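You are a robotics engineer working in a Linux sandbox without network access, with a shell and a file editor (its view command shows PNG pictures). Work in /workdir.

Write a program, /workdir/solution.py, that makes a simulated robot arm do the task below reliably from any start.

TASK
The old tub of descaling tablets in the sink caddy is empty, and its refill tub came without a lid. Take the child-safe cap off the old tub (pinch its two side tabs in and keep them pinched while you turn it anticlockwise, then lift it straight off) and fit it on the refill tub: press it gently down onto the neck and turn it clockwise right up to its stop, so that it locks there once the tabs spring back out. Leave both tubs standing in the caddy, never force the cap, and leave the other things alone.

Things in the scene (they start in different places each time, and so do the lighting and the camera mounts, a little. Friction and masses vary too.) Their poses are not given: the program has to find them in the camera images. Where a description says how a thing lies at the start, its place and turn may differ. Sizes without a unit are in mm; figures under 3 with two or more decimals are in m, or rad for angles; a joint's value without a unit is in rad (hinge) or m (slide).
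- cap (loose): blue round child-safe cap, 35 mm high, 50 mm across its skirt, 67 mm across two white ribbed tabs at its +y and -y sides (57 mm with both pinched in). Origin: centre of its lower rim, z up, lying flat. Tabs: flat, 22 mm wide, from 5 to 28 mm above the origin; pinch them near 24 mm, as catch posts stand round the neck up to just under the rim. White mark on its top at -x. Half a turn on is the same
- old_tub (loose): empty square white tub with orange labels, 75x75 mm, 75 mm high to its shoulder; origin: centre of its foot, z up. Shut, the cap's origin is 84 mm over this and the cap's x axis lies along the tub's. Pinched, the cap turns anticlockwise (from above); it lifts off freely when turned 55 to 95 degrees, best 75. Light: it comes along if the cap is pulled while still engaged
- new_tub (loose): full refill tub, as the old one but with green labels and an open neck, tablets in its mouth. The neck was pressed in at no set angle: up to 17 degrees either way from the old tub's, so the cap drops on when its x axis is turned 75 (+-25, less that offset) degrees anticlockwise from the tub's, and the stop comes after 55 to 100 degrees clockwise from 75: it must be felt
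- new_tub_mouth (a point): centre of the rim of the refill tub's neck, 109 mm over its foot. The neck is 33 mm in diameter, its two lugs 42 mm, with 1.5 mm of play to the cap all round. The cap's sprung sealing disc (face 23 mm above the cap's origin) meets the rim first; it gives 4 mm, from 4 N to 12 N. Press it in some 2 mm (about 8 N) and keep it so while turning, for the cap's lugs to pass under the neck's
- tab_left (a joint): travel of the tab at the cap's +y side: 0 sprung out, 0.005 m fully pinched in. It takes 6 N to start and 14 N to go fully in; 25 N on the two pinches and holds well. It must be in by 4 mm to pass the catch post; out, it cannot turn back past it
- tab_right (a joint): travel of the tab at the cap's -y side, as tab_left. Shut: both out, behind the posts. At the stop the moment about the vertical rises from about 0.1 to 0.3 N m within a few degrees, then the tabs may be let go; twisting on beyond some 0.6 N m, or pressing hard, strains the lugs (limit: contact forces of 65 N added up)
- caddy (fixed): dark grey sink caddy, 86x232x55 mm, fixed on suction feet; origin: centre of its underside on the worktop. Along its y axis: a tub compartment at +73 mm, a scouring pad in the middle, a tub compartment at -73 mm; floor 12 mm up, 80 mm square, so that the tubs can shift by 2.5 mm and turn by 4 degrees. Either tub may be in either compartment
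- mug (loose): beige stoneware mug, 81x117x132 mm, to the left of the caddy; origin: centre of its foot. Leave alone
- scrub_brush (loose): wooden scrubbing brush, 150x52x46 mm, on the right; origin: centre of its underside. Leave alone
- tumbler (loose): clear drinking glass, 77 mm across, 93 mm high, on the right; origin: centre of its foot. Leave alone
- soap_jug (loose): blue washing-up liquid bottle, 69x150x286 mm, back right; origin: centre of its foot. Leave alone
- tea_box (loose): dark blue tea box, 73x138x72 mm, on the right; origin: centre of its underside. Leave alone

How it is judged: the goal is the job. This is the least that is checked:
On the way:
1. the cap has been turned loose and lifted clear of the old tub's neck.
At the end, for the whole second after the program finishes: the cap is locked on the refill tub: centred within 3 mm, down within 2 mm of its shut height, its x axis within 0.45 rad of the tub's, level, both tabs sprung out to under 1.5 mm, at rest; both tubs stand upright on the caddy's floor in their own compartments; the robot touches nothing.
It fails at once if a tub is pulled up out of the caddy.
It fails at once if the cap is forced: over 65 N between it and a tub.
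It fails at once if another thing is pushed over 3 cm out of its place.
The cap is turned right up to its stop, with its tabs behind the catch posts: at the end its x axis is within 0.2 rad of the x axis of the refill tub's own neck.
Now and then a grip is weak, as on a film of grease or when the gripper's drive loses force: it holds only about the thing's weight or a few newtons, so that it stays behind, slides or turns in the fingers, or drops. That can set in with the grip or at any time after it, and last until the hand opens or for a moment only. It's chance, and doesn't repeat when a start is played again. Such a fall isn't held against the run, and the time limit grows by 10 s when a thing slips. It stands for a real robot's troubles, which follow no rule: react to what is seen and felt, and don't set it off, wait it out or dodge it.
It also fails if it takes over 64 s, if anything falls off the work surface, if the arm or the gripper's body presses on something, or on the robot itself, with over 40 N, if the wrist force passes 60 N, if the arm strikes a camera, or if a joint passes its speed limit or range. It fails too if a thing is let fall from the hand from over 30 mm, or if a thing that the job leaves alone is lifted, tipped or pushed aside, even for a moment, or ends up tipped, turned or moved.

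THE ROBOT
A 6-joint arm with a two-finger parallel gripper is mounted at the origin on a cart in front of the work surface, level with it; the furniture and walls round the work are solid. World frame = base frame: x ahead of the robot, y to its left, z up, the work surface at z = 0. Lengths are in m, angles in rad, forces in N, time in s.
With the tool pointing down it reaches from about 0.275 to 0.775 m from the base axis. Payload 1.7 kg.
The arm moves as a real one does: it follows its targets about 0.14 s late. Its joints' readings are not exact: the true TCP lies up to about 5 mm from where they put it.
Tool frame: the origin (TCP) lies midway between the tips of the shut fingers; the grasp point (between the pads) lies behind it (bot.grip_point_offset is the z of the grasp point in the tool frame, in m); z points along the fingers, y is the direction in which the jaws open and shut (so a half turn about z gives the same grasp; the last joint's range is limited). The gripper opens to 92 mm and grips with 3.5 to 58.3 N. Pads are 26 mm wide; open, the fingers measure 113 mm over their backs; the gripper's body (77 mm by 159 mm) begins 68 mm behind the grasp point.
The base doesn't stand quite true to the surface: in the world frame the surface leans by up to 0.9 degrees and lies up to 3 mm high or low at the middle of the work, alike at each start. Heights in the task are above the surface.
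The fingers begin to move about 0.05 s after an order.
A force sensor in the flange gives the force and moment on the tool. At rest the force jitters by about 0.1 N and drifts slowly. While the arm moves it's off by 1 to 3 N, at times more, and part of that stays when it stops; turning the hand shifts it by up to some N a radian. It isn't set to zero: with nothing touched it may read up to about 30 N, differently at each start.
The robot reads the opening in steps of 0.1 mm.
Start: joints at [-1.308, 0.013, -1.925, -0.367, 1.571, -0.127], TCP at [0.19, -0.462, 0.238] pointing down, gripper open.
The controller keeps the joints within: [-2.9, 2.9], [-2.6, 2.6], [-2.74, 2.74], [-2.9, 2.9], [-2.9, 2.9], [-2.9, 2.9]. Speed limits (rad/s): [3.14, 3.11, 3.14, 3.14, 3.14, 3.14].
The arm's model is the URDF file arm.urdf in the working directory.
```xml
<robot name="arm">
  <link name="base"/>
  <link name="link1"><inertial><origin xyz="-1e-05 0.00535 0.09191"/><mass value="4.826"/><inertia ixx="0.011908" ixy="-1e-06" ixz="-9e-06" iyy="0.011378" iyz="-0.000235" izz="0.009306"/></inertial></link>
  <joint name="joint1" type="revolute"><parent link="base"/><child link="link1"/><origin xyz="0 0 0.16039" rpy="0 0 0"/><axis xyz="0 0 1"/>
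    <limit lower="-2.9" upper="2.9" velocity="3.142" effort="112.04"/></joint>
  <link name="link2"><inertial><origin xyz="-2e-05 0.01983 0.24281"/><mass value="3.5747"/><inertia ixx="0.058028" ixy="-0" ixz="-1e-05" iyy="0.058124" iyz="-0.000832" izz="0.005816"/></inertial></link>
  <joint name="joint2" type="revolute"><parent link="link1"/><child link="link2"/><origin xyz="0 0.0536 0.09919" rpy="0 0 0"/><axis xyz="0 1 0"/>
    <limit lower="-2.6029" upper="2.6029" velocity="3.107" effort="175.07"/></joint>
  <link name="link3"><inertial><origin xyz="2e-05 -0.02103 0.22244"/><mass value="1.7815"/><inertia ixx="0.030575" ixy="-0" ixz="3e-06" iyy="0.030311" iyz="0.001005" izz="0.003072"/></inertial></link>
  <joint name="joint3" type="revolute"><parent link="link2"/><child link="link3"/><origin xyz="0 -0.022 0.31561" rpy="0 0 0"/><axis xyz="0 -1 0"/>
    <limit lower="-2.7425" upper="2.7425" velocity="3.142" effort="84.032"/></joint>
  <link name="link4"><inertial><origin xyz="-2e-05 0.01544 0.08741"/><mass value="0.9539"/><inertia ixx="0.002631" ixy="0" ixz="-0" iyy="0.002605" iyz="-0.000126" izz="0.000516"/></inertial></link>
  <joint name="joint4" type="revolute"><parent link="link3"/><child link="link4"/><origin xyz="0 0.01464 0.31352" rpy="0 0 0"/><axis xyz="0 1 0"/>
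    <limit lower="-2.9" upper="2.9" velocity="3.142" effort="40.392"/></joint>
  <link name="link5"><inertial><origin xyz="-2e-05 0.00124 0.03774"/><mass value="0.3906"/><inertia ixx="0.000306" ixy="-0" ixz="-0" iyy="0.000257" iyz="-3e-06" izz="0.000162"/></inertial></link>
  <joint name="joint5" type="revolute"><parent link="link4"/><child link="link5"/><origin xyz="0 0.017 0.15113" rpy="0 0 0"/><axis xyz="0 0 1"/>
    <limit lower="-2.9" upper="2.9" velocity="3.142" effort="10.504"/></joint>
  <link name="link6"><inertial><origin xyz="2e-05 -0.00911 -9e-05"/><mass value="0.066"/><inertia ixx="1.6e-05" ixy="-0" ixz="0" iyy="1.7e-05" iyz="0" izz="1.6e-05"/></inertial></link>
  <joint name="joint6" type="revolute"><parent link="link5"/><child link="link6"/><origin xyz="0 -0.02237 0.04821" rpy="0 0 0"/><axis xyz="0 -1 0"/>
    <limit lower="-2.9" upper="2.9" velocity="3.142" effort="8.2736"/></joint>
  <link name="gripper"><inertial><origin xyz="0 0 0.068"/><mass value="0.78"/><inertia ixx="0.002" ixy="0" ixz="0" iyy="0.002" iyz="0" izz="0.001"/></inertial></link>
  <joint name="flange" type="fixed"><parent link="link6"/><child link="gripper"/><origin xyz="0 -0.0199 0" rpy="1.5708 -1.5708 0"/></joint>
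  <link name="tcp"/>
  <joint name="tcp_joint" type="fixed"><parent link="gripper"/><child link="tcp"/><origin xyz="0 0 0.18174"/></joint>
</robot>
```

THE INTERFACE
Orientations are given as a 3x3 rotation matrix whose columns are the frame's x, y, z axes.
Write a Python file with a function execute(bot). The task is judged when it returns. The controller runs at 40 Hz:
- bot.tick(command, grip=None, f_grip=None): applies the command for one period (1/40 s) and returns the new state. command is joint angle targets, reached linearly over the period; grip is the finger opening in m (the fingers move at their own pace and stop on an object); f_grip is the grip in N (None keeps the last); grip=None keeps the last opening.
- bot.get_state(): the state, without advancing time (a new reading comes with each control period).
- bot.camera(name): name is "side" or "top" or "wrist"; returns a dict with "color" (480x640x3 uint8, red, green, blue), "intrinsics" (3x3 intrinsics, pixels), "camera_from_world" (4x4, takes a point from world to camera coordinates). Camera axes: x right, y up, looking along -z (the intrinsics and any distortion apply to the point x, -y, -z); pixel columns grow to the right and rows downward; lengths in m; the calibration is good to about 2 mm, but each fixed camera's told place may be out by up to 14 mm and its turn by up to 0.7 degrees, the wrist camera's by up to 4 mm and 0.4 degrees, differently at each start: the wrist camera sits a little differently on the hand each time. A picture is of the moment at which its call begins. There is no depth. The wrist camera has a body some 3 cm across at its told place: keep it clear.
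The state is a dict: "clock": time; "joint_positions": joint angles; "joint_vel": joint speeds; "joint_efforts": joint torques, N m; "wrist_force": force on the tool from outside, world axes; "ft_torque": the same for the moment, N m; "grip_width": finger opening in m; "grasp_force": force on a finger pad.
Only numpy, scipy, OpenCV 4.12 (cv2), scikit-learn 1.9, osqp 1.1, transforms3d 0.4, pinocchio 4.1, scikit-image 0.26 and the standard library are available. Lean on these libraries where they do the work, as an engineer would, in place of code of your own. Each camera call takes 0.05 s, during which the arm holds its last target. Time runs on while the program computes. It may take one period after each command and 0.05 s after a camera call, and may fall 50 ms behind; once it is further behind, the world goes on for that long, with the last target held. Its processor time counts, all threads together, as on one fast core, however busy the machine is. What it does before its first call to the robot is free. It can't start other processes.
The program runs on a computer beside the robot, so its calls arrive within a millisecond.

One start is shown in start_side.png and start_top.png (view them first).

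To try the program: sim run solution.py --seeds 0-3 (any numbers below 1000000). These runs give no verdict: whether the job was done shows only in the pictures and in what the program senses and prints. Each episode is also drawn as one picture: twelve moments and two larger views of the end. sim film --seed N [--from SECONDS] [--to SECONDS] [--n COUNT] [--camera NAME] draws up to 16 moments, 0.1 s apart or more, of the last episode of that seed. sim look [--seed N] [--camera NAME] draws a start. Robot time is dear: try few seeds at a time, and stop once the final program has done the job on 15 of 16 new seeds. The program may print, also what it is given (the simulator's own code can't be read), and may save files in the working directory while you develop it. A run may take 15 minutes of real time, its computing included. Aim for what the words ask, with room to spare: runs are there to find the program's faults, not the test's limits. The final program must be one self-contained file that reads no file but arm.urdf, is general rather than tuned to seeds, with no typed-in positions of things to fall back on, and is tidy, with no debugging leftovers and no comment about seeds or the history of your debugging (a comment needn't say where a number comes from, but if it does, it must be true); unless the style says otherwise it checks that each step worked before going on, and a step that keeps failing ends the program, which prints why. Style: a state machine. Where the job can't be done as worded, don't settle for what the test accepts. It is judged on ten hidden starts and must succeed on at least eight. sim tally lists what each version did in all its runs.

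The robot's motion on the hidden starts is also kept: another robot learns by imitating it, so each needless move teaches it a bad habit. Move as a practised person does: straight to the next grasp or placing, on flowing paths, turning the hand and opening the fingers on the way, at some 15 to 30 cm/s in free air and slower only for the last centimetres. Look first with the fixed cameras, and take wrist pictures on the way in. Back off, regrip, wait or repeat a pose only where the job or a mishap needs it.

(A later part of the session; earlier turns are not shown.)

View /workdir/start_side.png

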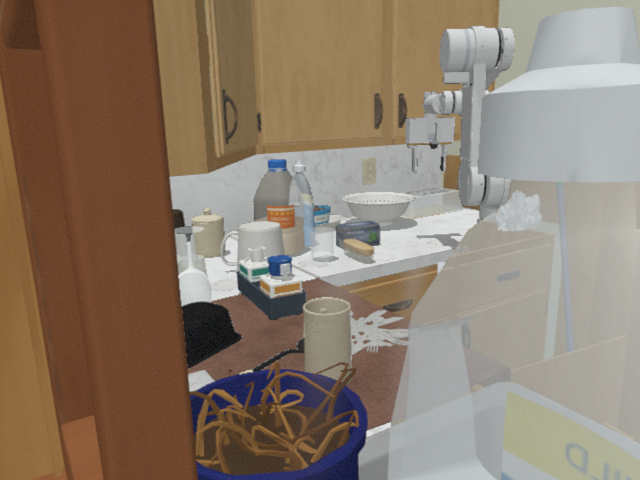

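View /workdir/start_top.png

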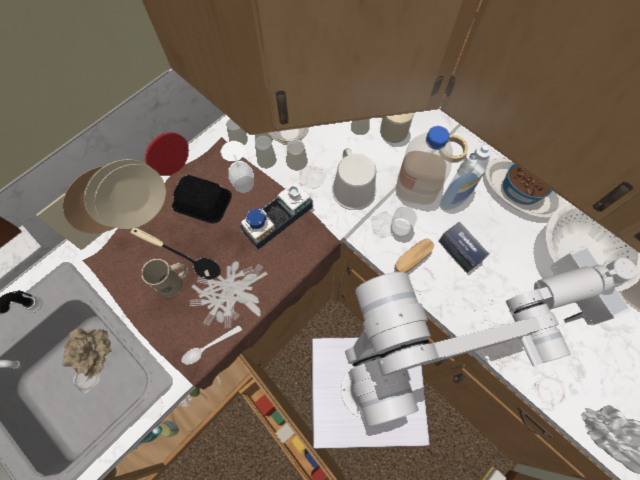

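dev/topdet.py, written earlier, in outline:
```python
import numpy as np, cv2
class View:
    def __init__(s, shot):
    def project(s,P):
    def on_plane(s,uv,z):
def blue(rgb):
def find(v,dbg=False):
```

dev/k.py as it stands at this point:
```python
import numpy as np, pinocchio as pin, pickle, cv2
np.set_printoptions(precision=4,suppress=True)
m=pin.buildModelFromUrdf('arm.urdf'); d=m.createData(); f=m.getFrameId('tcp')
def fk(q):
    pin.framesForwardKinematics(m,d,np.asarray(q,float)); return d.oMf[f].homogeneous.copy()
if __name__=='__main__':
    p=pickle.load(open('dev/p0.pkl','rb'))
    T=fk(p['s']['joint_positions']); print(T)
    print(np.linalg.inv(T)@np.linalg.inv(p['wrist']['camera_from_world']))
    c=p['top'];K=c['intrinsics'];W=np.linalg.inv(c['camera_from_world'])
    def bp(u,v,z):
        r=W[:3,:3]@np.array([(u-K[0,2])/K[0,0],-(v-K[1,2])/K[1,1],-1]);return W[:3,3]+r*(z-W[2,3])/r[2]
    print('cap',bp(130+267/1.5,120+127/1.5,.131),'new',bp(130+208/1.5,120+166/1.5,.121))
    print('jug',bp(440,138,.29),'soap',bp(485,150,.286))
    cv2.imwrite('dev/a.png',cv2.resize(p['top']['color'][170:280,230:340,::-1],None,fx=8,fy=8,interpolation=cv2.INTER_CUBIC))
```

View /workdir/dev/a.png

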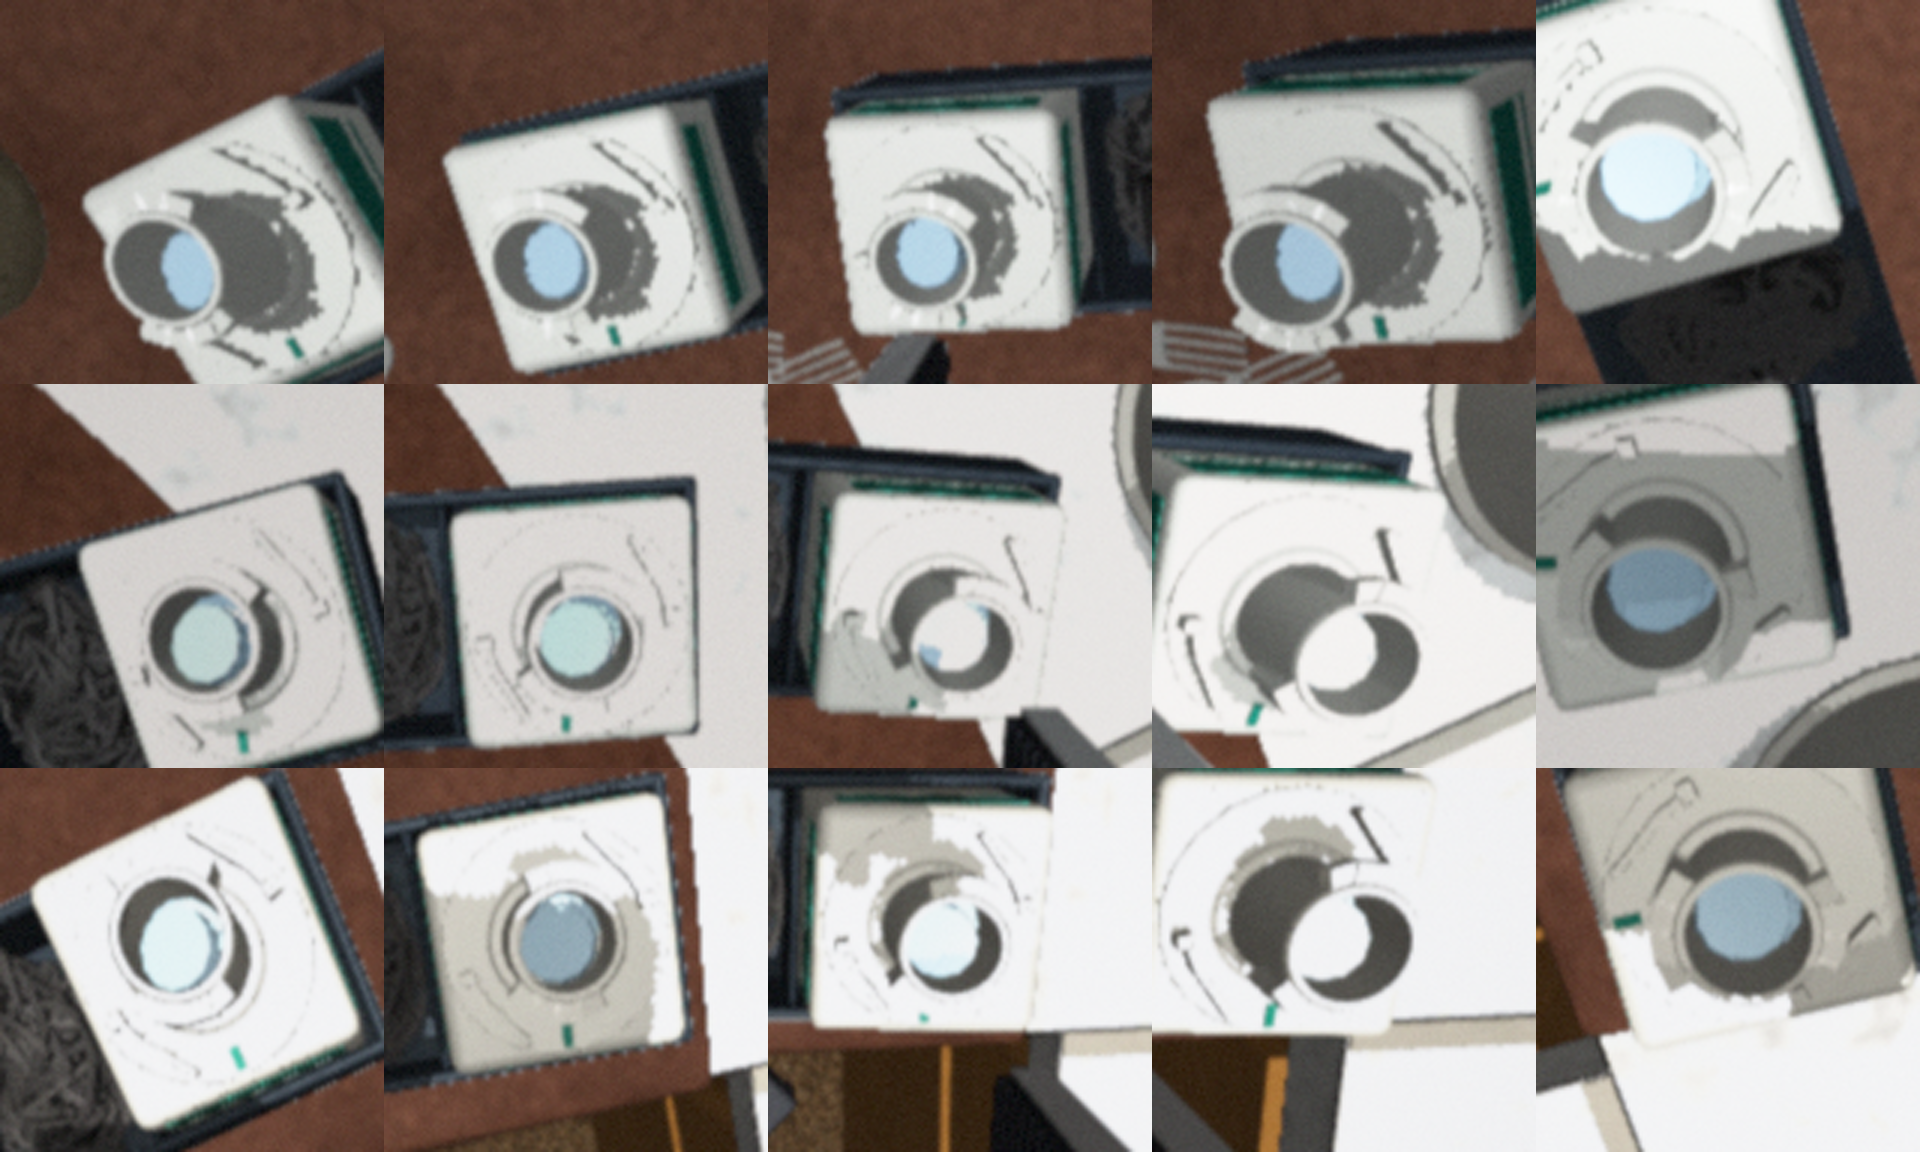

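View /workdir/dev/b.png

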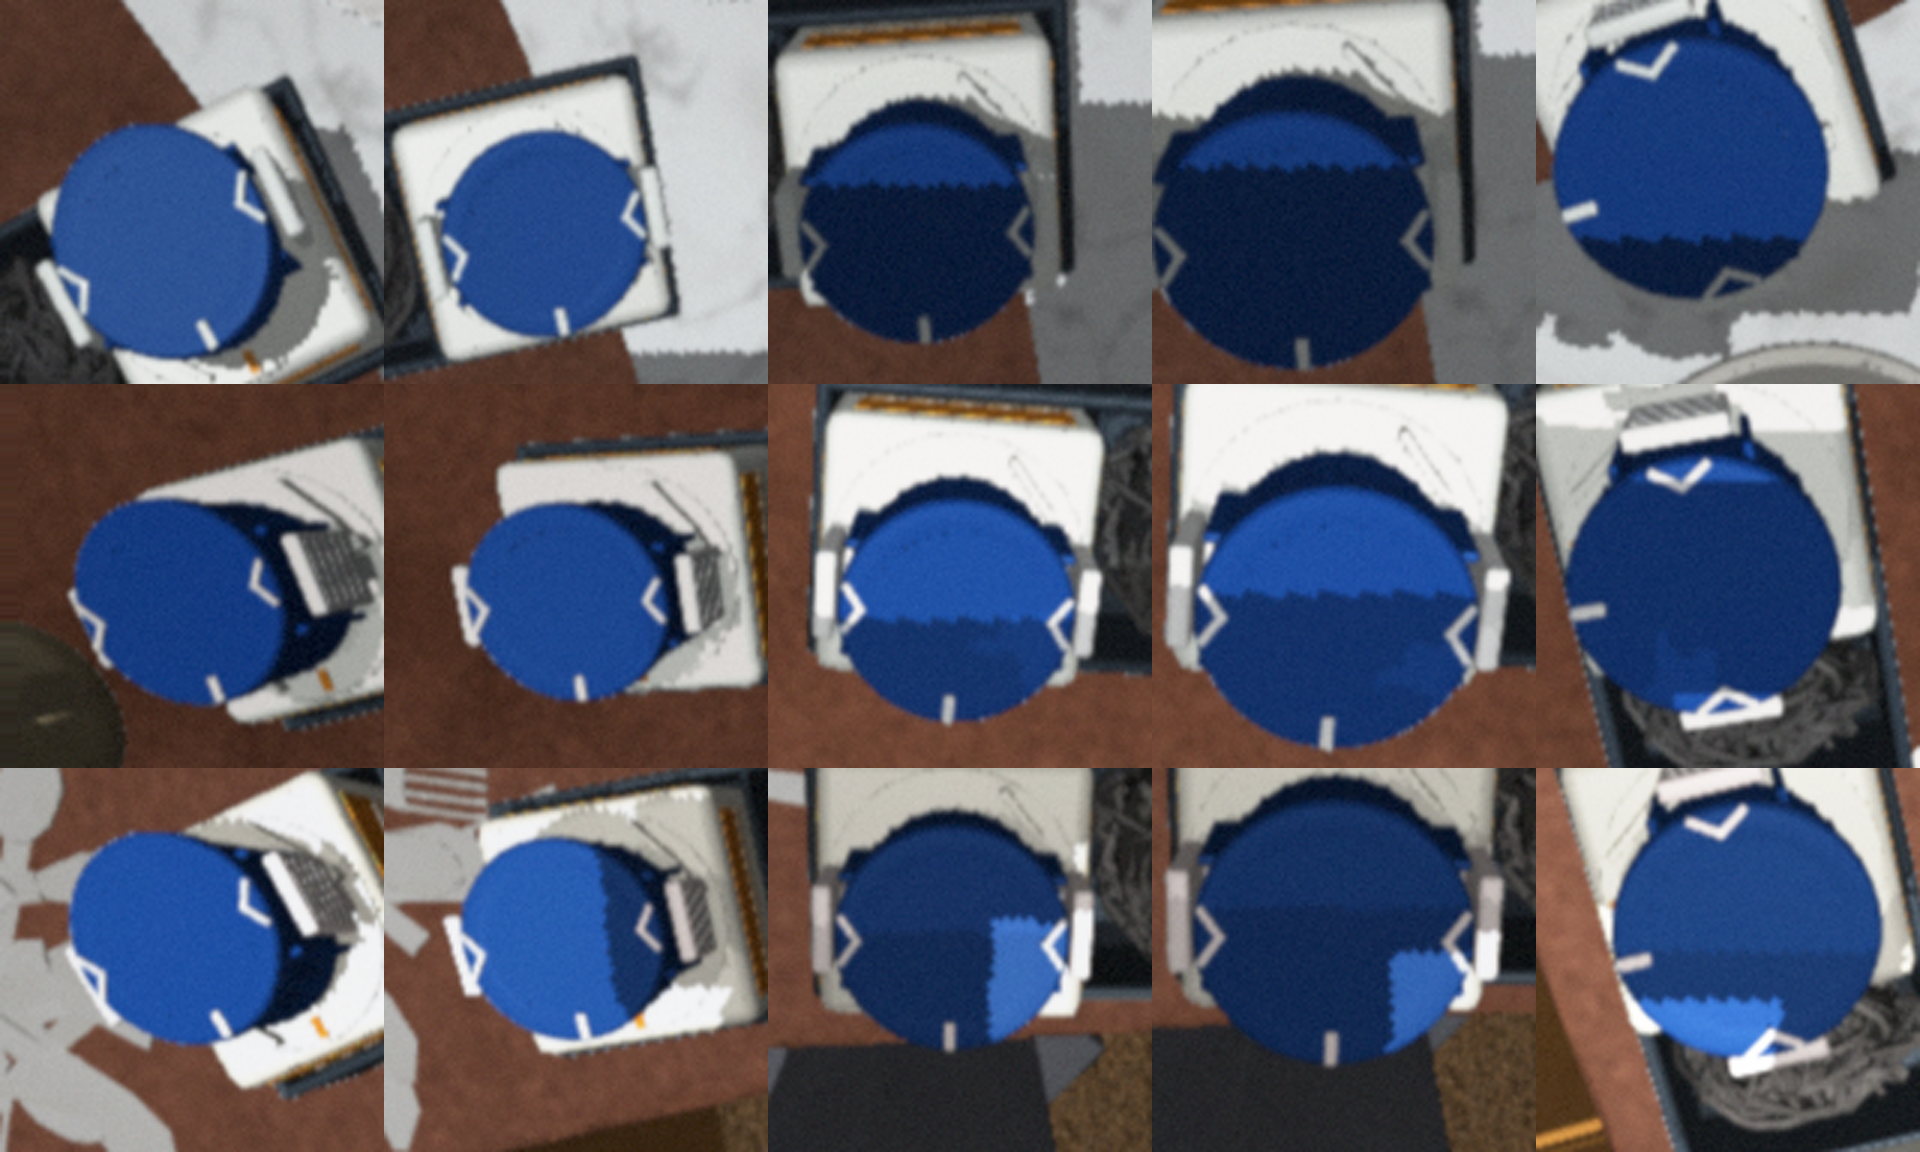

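```bash
cd /workdir; cat > dev/z2.py <<'E'
import pickle,cv2,numpy as np,glob,sys
sys.path.insert(0,'dev')
from topdet import *
def rect(v,c,yaw,half,res):
    a=np.arange(-half,half+res/2,res);X,Y=np.meshgrid(a,a);cs,sn=np.cos(yaw),np.sin(yaw)
    uv=v.project(np.stack([c[0]+cs*X-sn*Y,c[1]+sn*X+cs*Y,0*X+c[2]],-1)).astype(np.float32)
    return cv2.remap(v.rgb,uv[...,0],uv[...,1],cv2.INTER_CUBIC)
if __name__=='__main__':
  rows=[];rows2=[]
  for g in sorted(glob.glob('dev/p1_*.pkl')):
    D=pickle.load(open(g,'rb'));p=D['p'];th=D['th'];new=p+.146*np.array([np.cos(th),np.sin(th),0]);yaw=th%np.pi-np.pi/2
    for c,z,R,idx in((new,.121,rows,(1,2,5,9)),(p,.131,rows2,(2,5,6,7))):
      r=[]
      for i in idx:
        v=View(D['shots'][i]);im=rect(v,[c[0],c[1],z],yaw,.045,.0002)[...,::-1].copy()
        r.append(im)
      R.append(np.hstack(r))
  cv2.imwrite('dev/a.png',np.vstack(rows));cv2.imwrite('dev/b.png',np.vstack(rows2))
  S=[pickle.load(open(g,'rb'))['shots'][3]['color'] for g in sorted(glob.glob('dev/p1_*.pkl'))]
  cv2.imwrite('dev/c.png',np.vstack([cv2.resize((255*(s[265:430,130:530,::-1]/255)**.6).astype(np.uint8),None,fx=4,fy=4,interpolation=cv2.INTER_CUBIC) for s in S]))
E
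python dev/z2.py
```

View /workdir/dev/a.png

View /workdir/dev/b.png

View /workdir/dev/c.png

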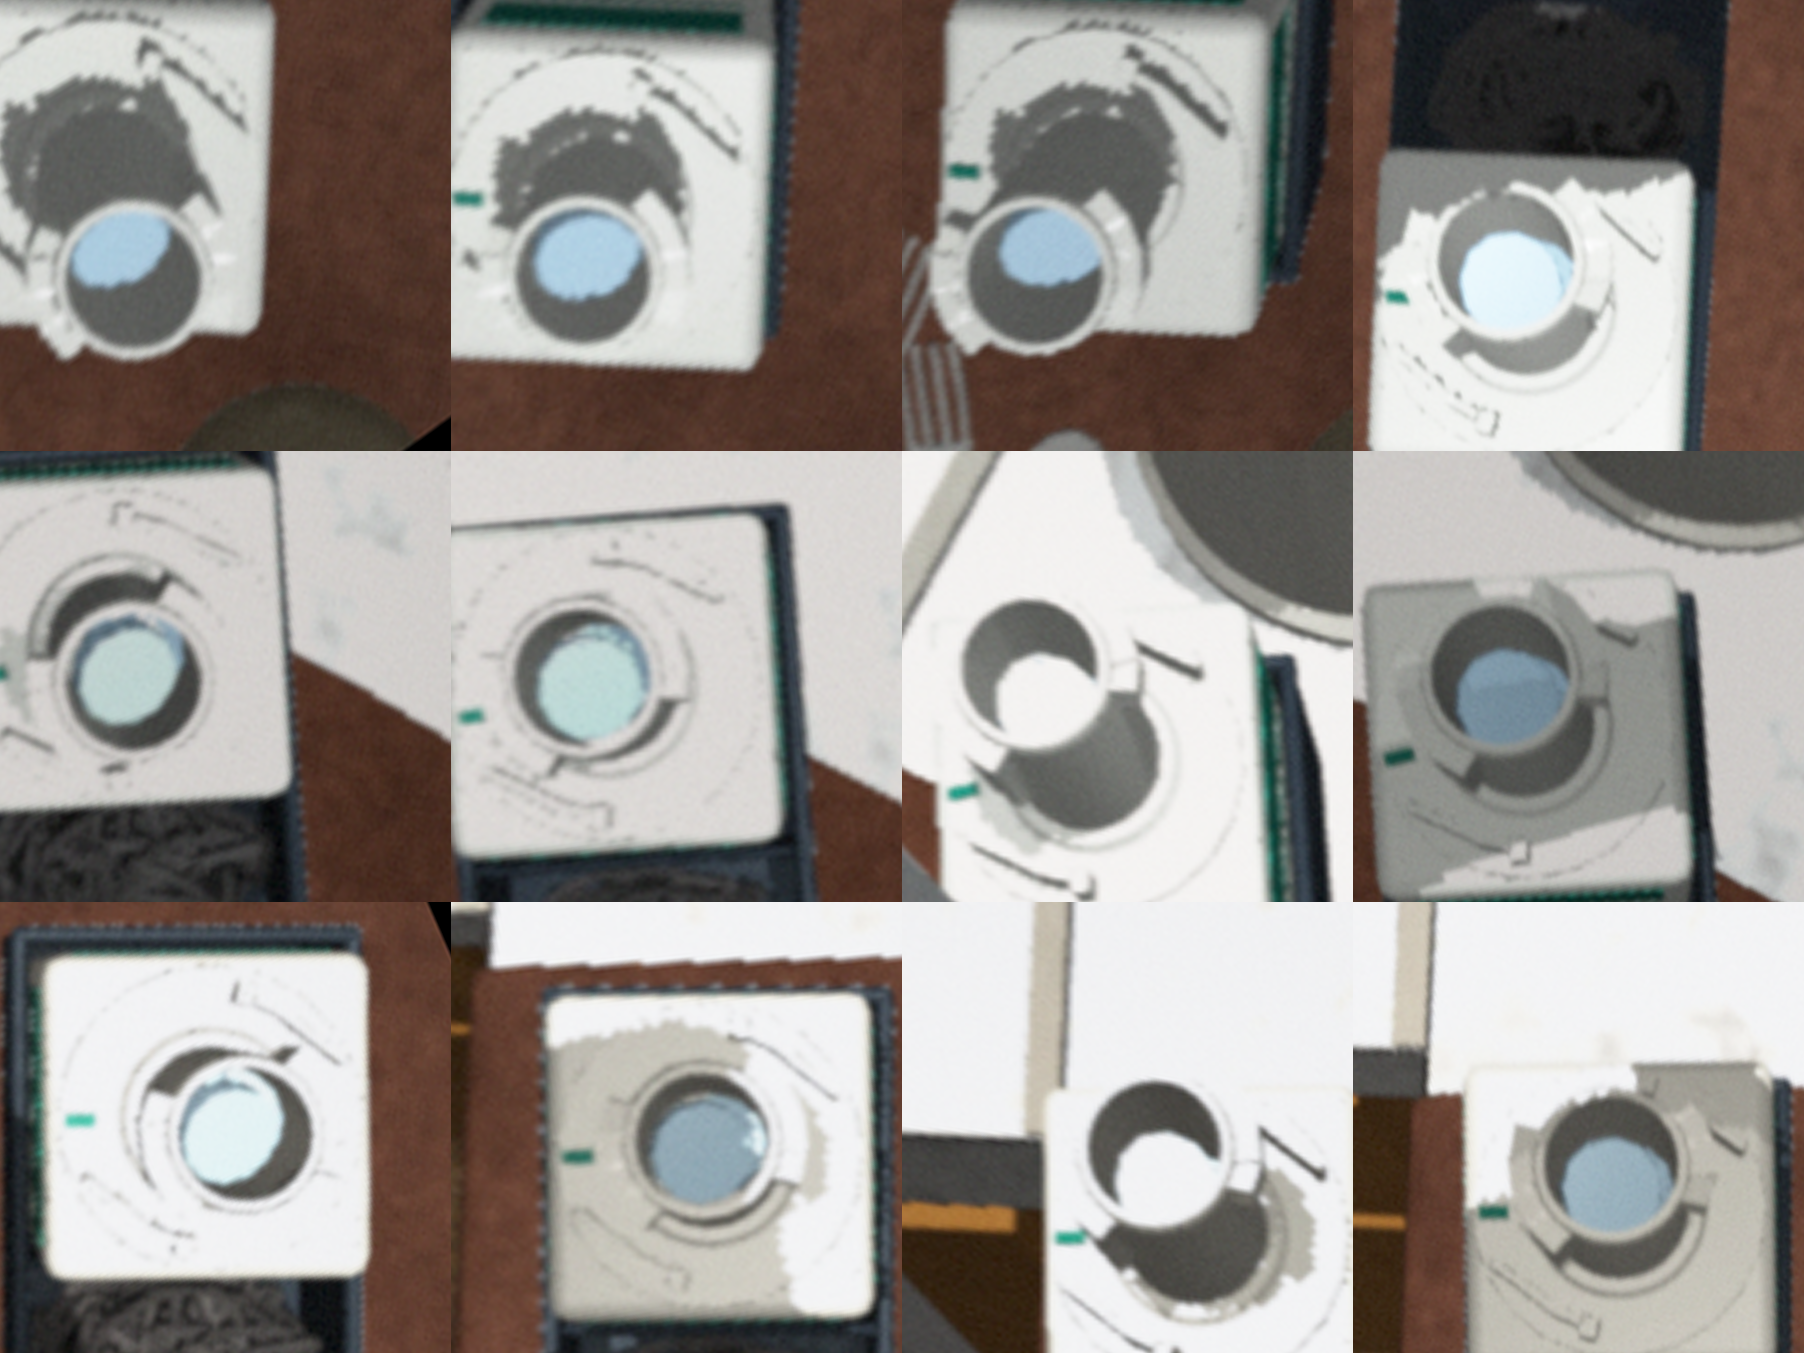

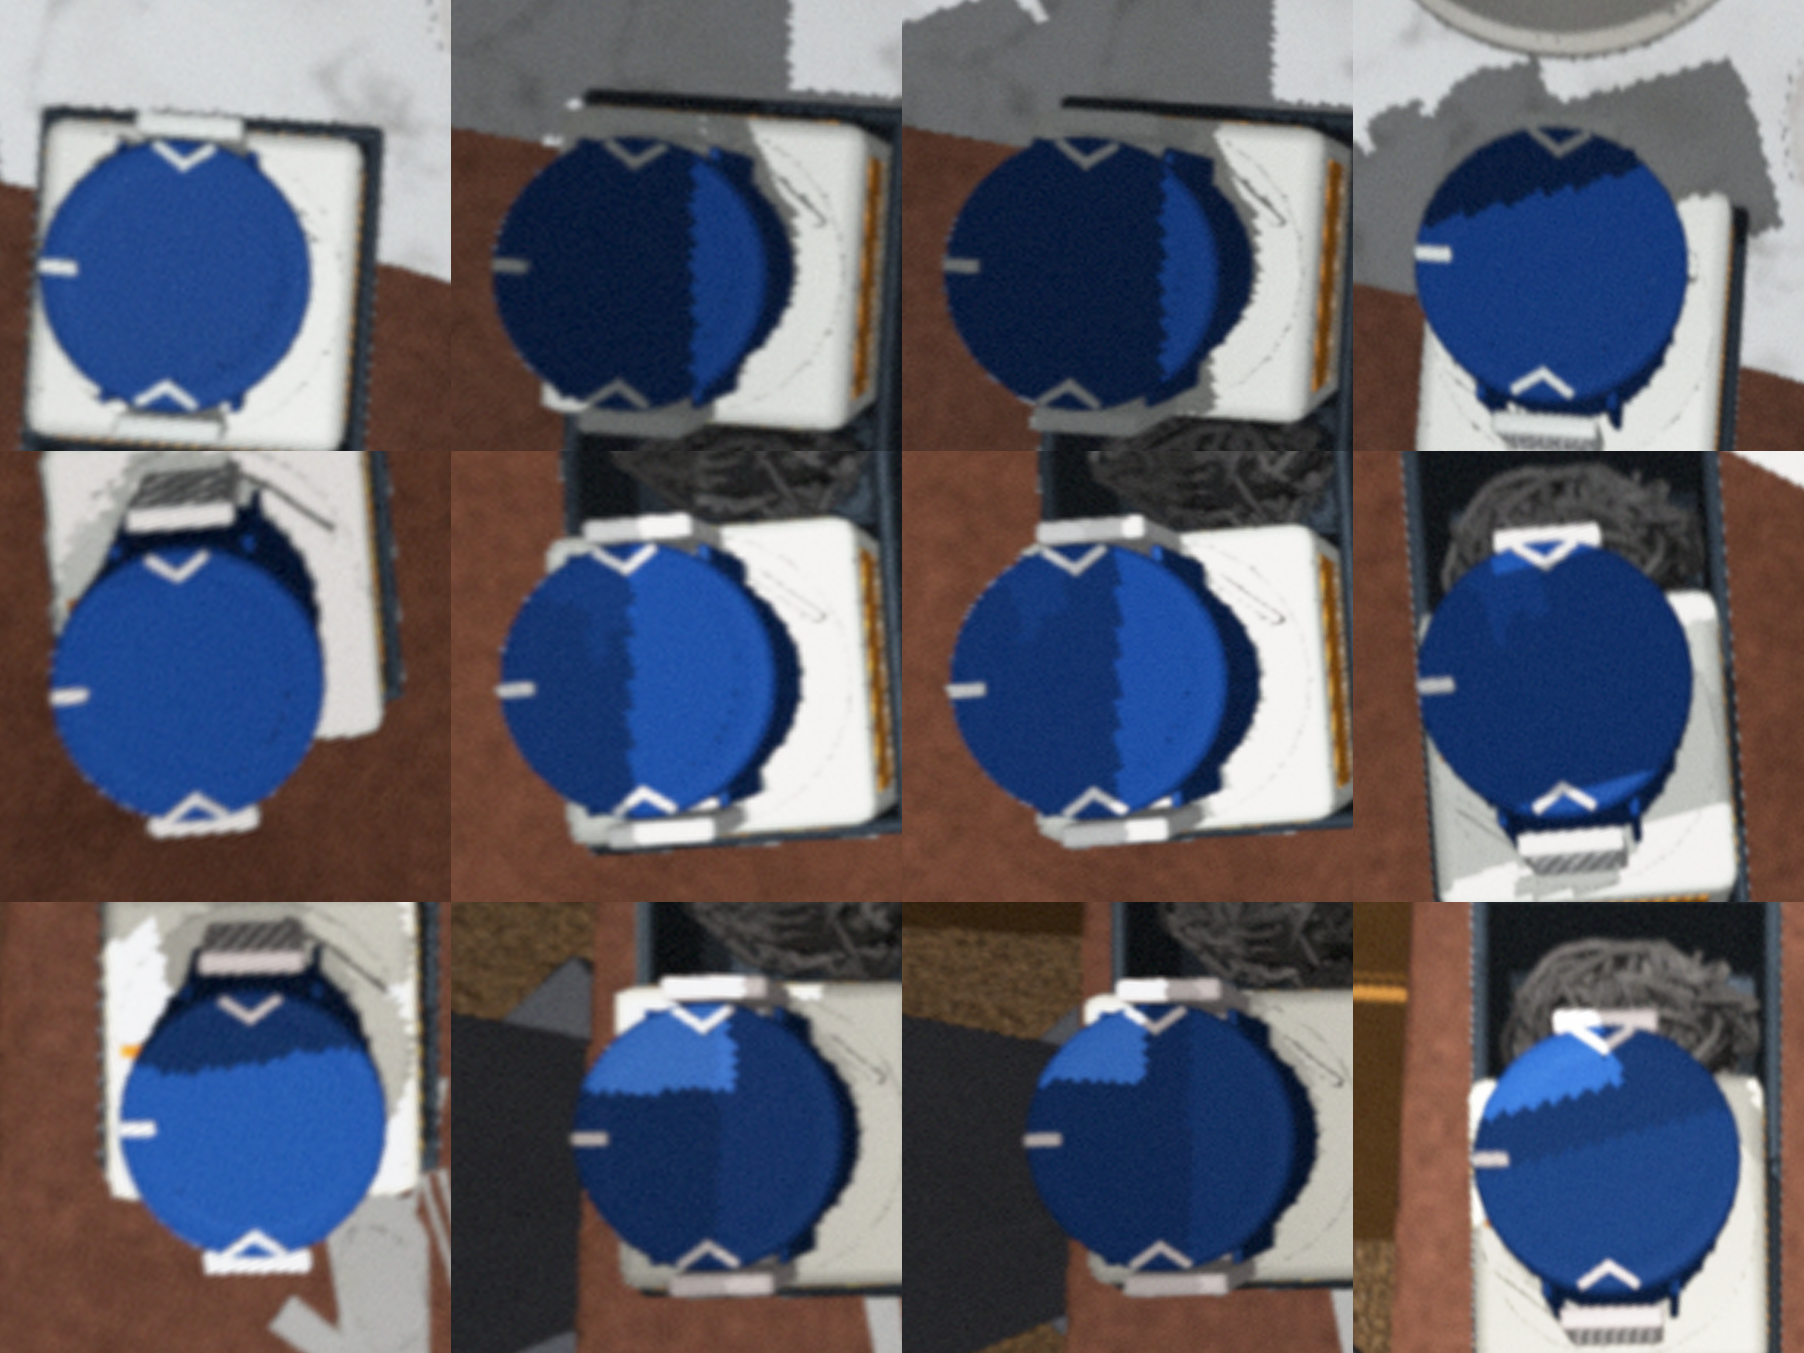

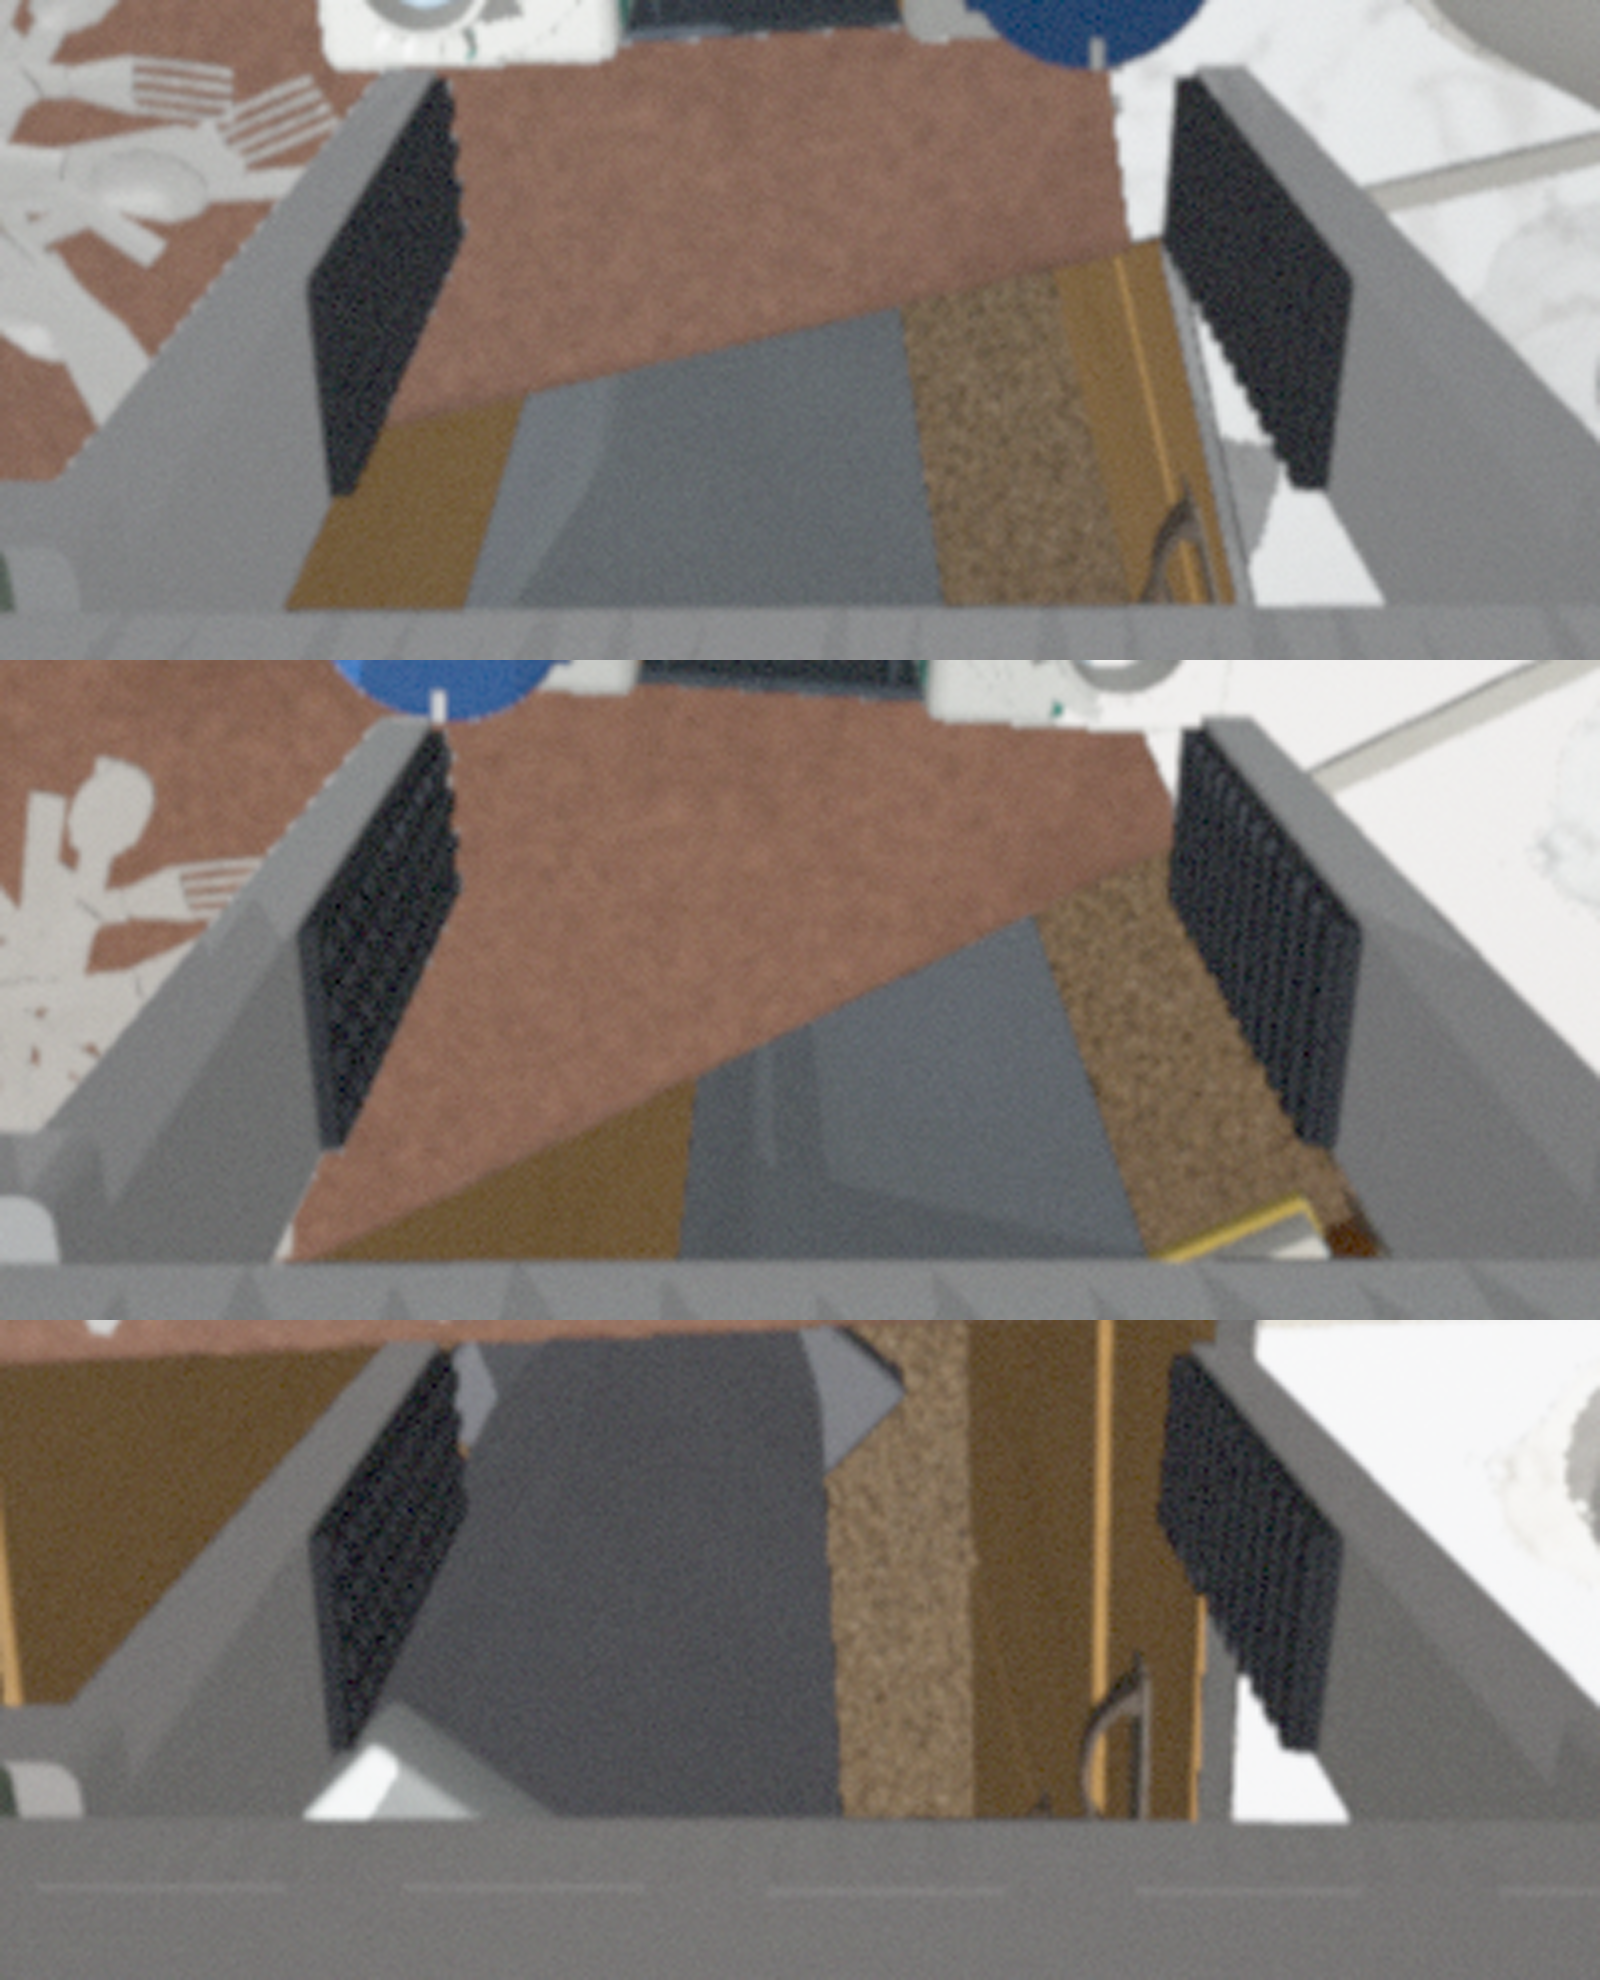

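```bash
cd /workdir; cat > dev/vis.py <<'E'
import numpy as np, cv2
from scipy.optimize import least_squares
from scipy.spatial.transform import Rotation
cv2.setNumThreads(1)
RES=.0005; CHEVRON=.023; BORE=.0138
def rot2(a): return np.array([[np.cos(a),-np.sin(a)],[np.sin(a),np.cos(a)]])
def project(K,cam,P):
    c=(P-cam[...,:3,3])[...,None,:]@cam[...,:3,:3]; c=c[...,0,:]
    return np.stack([K[0,2]-K[0,0]*c[...,0]/c[...,2],K[1,2]+K[1,1]*c[...,1]/c[...,2]],-1)
class View:
    def __init__(s,rgb,K,cam): s.rgb,s.K,s.cam=rgb,K,cam
    def project(s,P): return project(s.K,s.cam,np.asarray(P))
    def rectify(s,c,yaw,half):
        n=round(half/RES); corners=np.array([[-1,-1],[1,-1],[1,1],[-1,1.]])
        uv=s.project(np.c_[c[:2]+n*RES*corners@rot2(yaw).T,np.full(4,c[2])])
        H=cv2.getPerspectiveTransform(np.float32(n*(corners+1)),np.float32(uv))
        return cv2.warpPerspective(s.rgb,H,(2*n+1,2*n+1),flags=cv2.INTER_LINEAR|cv2.WARP_INVERSE_MAP).astype(np.float32)
def grid(half):
    a=np.arange(-round(half/RES),round(half/RES)+1)*RES
    return np.meshgrid(a,a)
def contrast_kernel(b,d):
    return np.float32(b/b.sum()-d/d.sum())
def chevron(x,y):
    """distance to the chevron at +y"""
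    a=np.array([0,.0205]);d=np.array([.006,.005]);px,py=np.abs(x)-a[0],y-a[1]
    t=np.clip((px*d[0]+py*d[1])/(d@d),0,1)
    return np.hypot(px-t*d[0],py-t*d[1])
def mark_kernel(x,y,reach):
    d=chevron(x,np.abs(y));ins=np.hypot(x,y)<.0258
    bar=(np.abs(y)<.003)&(np.abs(x)>.018)
    return contrast_kernel(np.exp(-.5*(d/.0008)**2)*ins, np.clip((d-.0013)/.001,0,1)*(d<reach)*ins*~bar)
X,Y=grid(.027)
CAPK=mark_kernel(X,Y,1)
X,Y=grid(.009)
CHK=[mark_kernel(X,Y+s*CHEVRON,.005) for s in (1,-1)]
def peak(img,k):
    sc=cv2.matchTemplate(img,k,cv2.TM_CCORR);_,best,_,(i,j)=cv2.minMaxLoc(sc)
    p=np.array([i,j],float)
    if 0<i<sc.shape[1]-1 and 0<j<sc.shape[0]-1:
        for a,(l,r) in enumerate(((sc[j,i-1],sc[j,i+1]),(sc[j-1,i],sc[j+1,i]))): p[a]+=.5*(r-l)/(2*best-l-r+1e-9)
    return best,(p-(np.array(sc.shape[::-1])-1)/2)*RES
def whiteness(im): return np.minimum((im[...,0]+1)/(im[...,2]+1),1) + (im[...,2]<12)*np.float32(.5)
def find_cap(v,c,yaw,reach,turn):
    best=(-1,)
    for a in yaw+np.arange(-turn,turn+.01,.05):
        s,o=peak(whiteness(v.rectify(c,a,.027+reach)),CAPK)
        if s>best[0]: best=(s,c[:2]+rot2(a)@o,a)
    s,xy,a=best;pts=[];ss=[]
    for sg,k in zip((1,-1),CHK):
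        p=np.r_[xy+rot2(a)@[0,sg*CHEVRON],c[2]]
        s2,o=peak(whiteness(v.rectify(p,a,.012)),k);p[:2]+=rot2(a)@o;pts.append(p);ss.append(s2)
    return s,ss,np.array(pts)
MX,MY=grid(.017)
def find_mouth(v,c,reach):
    lean=(v.cam[:2,3]-c[:2])/(v.cam[2,3]-c[2]);r=np.hypot(MX,MY)
    wall=(r<BORE-.0005)&(np.hypot(MX-.011*lean[0],MY-.011*lean[1])>.012)
    k=contrast_kernel((r>BORE+.0004)&(r<.0162),wall)
    im=v.rectify(c,0,.019+reach)[...,0]
    s,o=peak(np.log(np.maximum(im,50)),k)
    ang=np.linspace(0,2*np.pi,60,endpoint=False);u=np.c_[np.cos(ang),np.sin(ang)];rr=BORE+np.arange(-10,11)*.00025
    for _ in range(2):
        P=np.float32((o+u[:,None]*rr[:,None])/RES+(im.shape[0]-1)/2)
        pr=cv2.remap(im,P[...,0],P[...,1],cv2.INTER_LINEAR)
        g=pr[:,4:]-pr[:,:-4];j=g[:,2:-2].argmax(1)+2;i=np.arange(60)
        w=np.maximum(g-.6*g[i,j,None],0)*(np.abs(np.arange(17)-j[:,None])<=3)
        ok=(g[i,j]>.15*pr.max(1))&(j>2)&(j<14)
        if ok.sum()<15:return s,0,c,0,0
        e=o+(u*((w@rr[2:-2])/(w.sum(1)+1e-9))[:,None])[ok]
        fit=least_squares(lambda x:np.r_[(np.linalg.norm(e*1e3-x[:2],axis=1)-x[2]),1.*(x[2]-BORE*1e3)],np.r_[o,BORE]*1e3,loss='cauchy',f_scale=.25,max_nfev=8)
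        o=fit.x[:2]*1e-3
    return s,int((np.abs(fit.fun[:-1])<.4).sum()),np.r_[c[:2]+o,c[2]],fit.x[2],e+c[:2]
PAD=np.array([.013,.0025,-.036]) 
def find_pads(rgb,K,mount,width,PAD=PAD):
    out=[];g=rgb[...,1].astype(np.float32)
    for sg in (1,-1):
        C=np.array([PAD[0],sg*(width/2+PAD[1]),PAD[2]])
        c,a,b=project(K,mount,np.array([C,C+[0,0,.02],C-[.02,0,0]]))
        da,db=[(p-c)/np.linalg.norm(p-c) for p in (a,b)]
        N=np.array([[-da[1],da[0]],[-db[1],db[0]]]);N*=np.sign([N[0]@db,N[1]@da])[:,None]
        x,y=np.meshgrid(np.arange(-20,21),np.arange(-20,21));d=(np.dstack([x,y])@N.T).min(2)
        band=(np.abs(d)<4)&(np.hypot(x,y)<20)
        k=contrast_kernel(band*np.clip(-d,0,1),band*np.clip(d,0,1))
        win=cv2.getRectSubPix(g,(75,75),tuple(map(float,c)))
        s,o=peak(np.minimum(win,np.percentile(win[37:,(slice(55,None) if sg>0 else slice(0,20))],50)),k)
        out.append((s,c+o/RES))
    return out
E
cat > dev/t1.py <<'E'
import sys,glob,pickle,time;sys.path.insert(0,'dev')
from vis import *
from k import fk
ALL=[]
for g in sorted(glob.glob('dev/p1_*.pkl')):
    D=pickle.load(open(g,'rb'));p=D['p'].copy();th=D['th'];new=p+.146*np.array([np.cos(th),np.sin(th),0]);yaw=th%np.pi-np.pi/2
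    p[2]=.131;new[2]=.121;print(g);O=[]
    for i,s in enumerate(D['shots']):
        v=View(s['color'],s['intrinsics'],np.linalg.inv(s['camera_from_world']));T=fk(s['s']['joint_positions']);mount=np.linalg.inv(T)@v.cam
        t=time.time();a=find_cap(v,p,yaw,.025,.15);t1=time.time();b=find_mouth(v,new,.025);t2=time.time();c=find_pads(v.rgb,v.K,mount,s['s']['grip_width']);t3=time.time()
        d=a[2][0]-a[2][1]
        print(i,'cap %.2f'%a[0],np.round(a[1],2),np.round(a[2].mean(0)[:2]*1e3,1),'%.1f %.1f'%(np.linalg.norm(d)*1e3,np.degrees(np.arctan2(-d[0],d[1]))),'| mouth %.2f %d'%b[:2],np.round(b[2][:2]*1e3,1),'%.2f'%b[3],'| pads',*['%.0f %s'%(x[0],np.round(x[1],1)) for x in c],'| ms %.0f %.0f %.0f'%((t1-t)*1e3,(t2-t1)*1e3,(t3-t2)*1e3))
        O.append(dict(T=T,mount=mount,K=v.K,cap=v.project(a[2]) if min(a[1])>.2 and a[0]>.25 else None,mouth=v.project(b[2]) if b[1]>25 else None,pads=np.array([x[1] for x in c]),w=s['s']['grip_width']))
    ALL.append((O,p,new,yaw))
pickle.dump(ALL,open('dev/obs.pkl','wb'))
E
python dev/t1.py
```

```text
dev/p1_120.pkl
0 cap 0.67 [0.6  0.33] [567.8 173.8] 43.2 13.9 | mouth 0.00 0 [496.4 301.8] 0.00 | pads 34 [455.7 317.4] 18 [227.7 300.8] | ms 90 6 9
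1 cap 0.39 [0.3  0.29] [572.  190.2] 45.9 32.5 | mouth 0.65 45 [474.9 302. ] 13.47 | pads 37 [447.9 307.1] 26 [220.5 311.4] | ms 76 11 10
2 cap 0.41 [0.28 0.28] [573.5 190.9] 42.7 33.7 | mouth 0.67 55 [475.2 301.2] 13.47 | pads 38 [460.8 324.2] 27 [212.5 324.3] | ms 75 9 8
3 cap 0.43 [0.54 0.53] [555.8 178.3] 48.3 34.3 | mouth 0.59 51 [475.5 300.7] 13.45 | pads 39 [460.8 324.3] 41 [223.5 305.4] | ms 74 8 8
4 cap 0.42 [0.55 0.53] [555.8 178.4] 48.3 34.4 | mouth 0.62 49 [475.4 300.8] 13.48 | pads 38 [460.8 324.3] 40 [225.5 302.2] | ms 77 8 8
5 cap 0.45 [0.34 0.27] [578.9 186.1] 44.6 17.0 | mouth 0.64 48 [475.4 301.3] 13.56 | pads 35 [454.8 316.3] 25 [212.5 324.4] | ms 73 10 8
6 cap 0.45 [0.35 0.27] [582.  187.8] 43.8 21.1 | mouth 0.65 48 [475.4 301.4] 13.61 | pads 36 [451.8 312.3] 27 [225.4 303.2] | ms 76 8 8
7 cap 0.44 [0.35 0.33] [547.1 168.3] 49.0 39.1 | mouth 0.63 34 [480.6 301.4] 13.62 | pads 46 [459.8 322.2] 49 [213.4 321.2] | ms 79 9 8
8 cap 0.42 [0.32 0.32] [546.2 166.8] 47.5 42.2 | mouth 0.68 56 [480.4 301.1] 13.49 | pads 47 [443.7 301.4] 27 [217.6 316.6] | ms 77 10 8
9 cap 0.23 [0.   0.23] [567.3 174.1] 44.0 24.1 | mouth 0.61 0 [496.4 301.8] 0.00 | pads 55 [460.6 323.4] 31 [212.5 324.4] | ms 75 2 8
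10 cap 0.43 [0.55 0.58] [556.5 177.8] 48.5 33.8 | mouth 0.27 0 [496.4 301.8] 0.00 | pads 47 [457.9 320.1] 50 [225.4 302.2] | ms 95 2 8
dev/p1_286.pkl
0 cap 0.00 [0. 0.] [499.2 261.4] 46.0 7.4 | mouth 0.95 44 [545.7 149.6] 13.55 | pads 33 [463.7 322.7] 20 [208.5 324.4] | ms 74 10 8
1 cap 0.48 [0.59 0.64] [515.5 293.7] 48.5 11.6 | mouth 0.86 55 [545.6 148.5] 13.44 | pads 36 [463.7 322.4] 31 [208.5 324.3] | ms 75 8 8
2 cap 0.43 [0.56 0.59] [515.3 292.7] 48.6 11.6 | mouth 0.60 50 [545.4 147.5] 13.59 | pads 37 [463.7 322.5] 41 [207.5 324.4] | ms 78 7 8
3 cap 0.41 [0.24 0.33] [539.6 296.2] 48.5 18.8 | mouth 0.71 40 [545.2 146.8] 13.63 | pads 39 [463.7 322.4] 40 [208.4 324.4] | ms 72 9 8
4 cap 0.41 [0.26 0.32] [539.5 297.7] 47.4 19.5 | mouth 0.67 32 [545.1 146.4] 13.60 | pads 41 [463.8 322.5] 40 [208.5 324.3] | ms 75 8 8
5 cap 0.44 [0.27 0.35] [536.5 301.8] 44.4 28.2 | mouth 0.77 43 [545.2 145.5] 13.54 | pads 42 [464. 323.] 47 [208.5 324.3] | ms 72 8 9
6 cap 0.45 [0.29 0.36] [540.2 303.1] 43.3 22.4 | mouth 0.79 43 [545.2 145.1] 13.64 | pads 46 [463.7 322.4] 44 [208.5 324.4] | ms 74 8 8
7 cap 0.43 [0.35 0.34] [501.4 284.6] 48.7 21.4 | mouth 0.36 0 [563.6 152.4] 0.00 | pads 43 [463.5 322.7] 40 [208.5 324.3] | ms 76 2 8
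8 cap 0.40 [0.29 0.31] [539.7 296.6] 44.3 11.2 | mouth 0.55 25 [548.8 145.8] 13.72 | pads 38 [463.6 322.7] 34 [208.5 324.4] | ms 73 8 8
9 cap 0.75 [0.54 0.15] [519.4 278.8] 41.3 2.5 | mouth 0.58 43 [548.6 147.9] 13.79 | pads 31 [463.5 322.7] 24 [208.5 324.4] | ms 75 7 9
10 cap 0.45 [0.57 0.66] [515.  293.8] 48.7 11.0 | mouth 0.62 47 [545.1 147.7] 13.81 | pads 34 [463.6 322.5] 32 [208.5 324.3] | ms 78 8 8
dev/p1_312.pkl
0 cap 0.13 [0.   0.14] [372.8 223.4] 41.5 50.6 | mouth 0.88 44 [468.8 151.1] 13.25 | pads 42 [465.5 319.4] 43 [206.5 318.2] | ms 123 12 9
1 cap 0.54 [0.54 0.6 ] [373.6 259.9] 47.5 40.8 | mouth 0.77 50 [469.1 153.6] 13.33 | pads 43 [465.6 319.3] 43 [206.4 318.1] | ms 102 17 13
2 cap 0.52 [0.51 0.61] [373.5 261.9] 47.5 40.6 | mouth 0.60 41 [469.2 155.3] 13.19 | pads 42 [465.5 319.4] 42 [206.4 318. ] | ms 81 9 9
3 cap 0.50 [0.5 0.6] [373.3 263.2] 47.7 40.7 | mouth 0.85 39 [469.  156.5] 13.27 | pads 42 [465.6 319.4] 42 [206.5 318.2] | ms 72 9 7
4 cap 0.50 [0.5 0.6] [373.  263.4] 47.6 40.6 | mouth 0.91 38 [468.7 156.4] 13.19 | pads 42 [465.6 319.3] 42 [206.5 318.2] | ms 74 8 8
5 cap 0.49 [0.61 0.51] [372.5 263.6] 47.7 40.7 | mouth 0.96 41 [468.3 156.6] 13.24 | pads 41 [465.5 319.5] 43 [206.5 318.1] | ms 76 8 12
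6 cap 0.51 [0.62 0.59] [372.6 263.9] 47.7 40.7 | mouth 0.99 43 [468.2 157. ] 13.27 | pads 41 [465.5 319.5] 43 [206.5 318.2] | ms 122 16 13
7 cap 0.51 [0.61 0.55] [369.6 266.5] 47.7 40.8 | mouth 0.24 0 [467.1 149.9] 0.00 | pads 56 [465.5 319.4] 58 [206.5 318.4] | ms 83 2 8
8 cap 0.43 [0.46 0.55] [370.2 266.4] 47.7 40.7 | mouth 0.58 17 [466.  159.6] 13.28 | pads 42 [465.5 319.5] 43 [206.6 318.4] | ms 76 8 9
9 cap 0.63 [0.53 0.02] [384.2 247.3] 46.9 33.7 | mouth 0.73 40 [467.1 159.6] 13.40 | pads 41 [465.5 319.4] 43 [206.6 318.4] | ms 75 9 8
10 cap 0.55 [0.56 0.63] [374.9 263.3] 47.4 40.5 | mouth 0.65 48 [469.9 157.2] 13.39 | pads 42 [465.6 319.3] 43 [206.5 318.1] | ms 83 17 13
```

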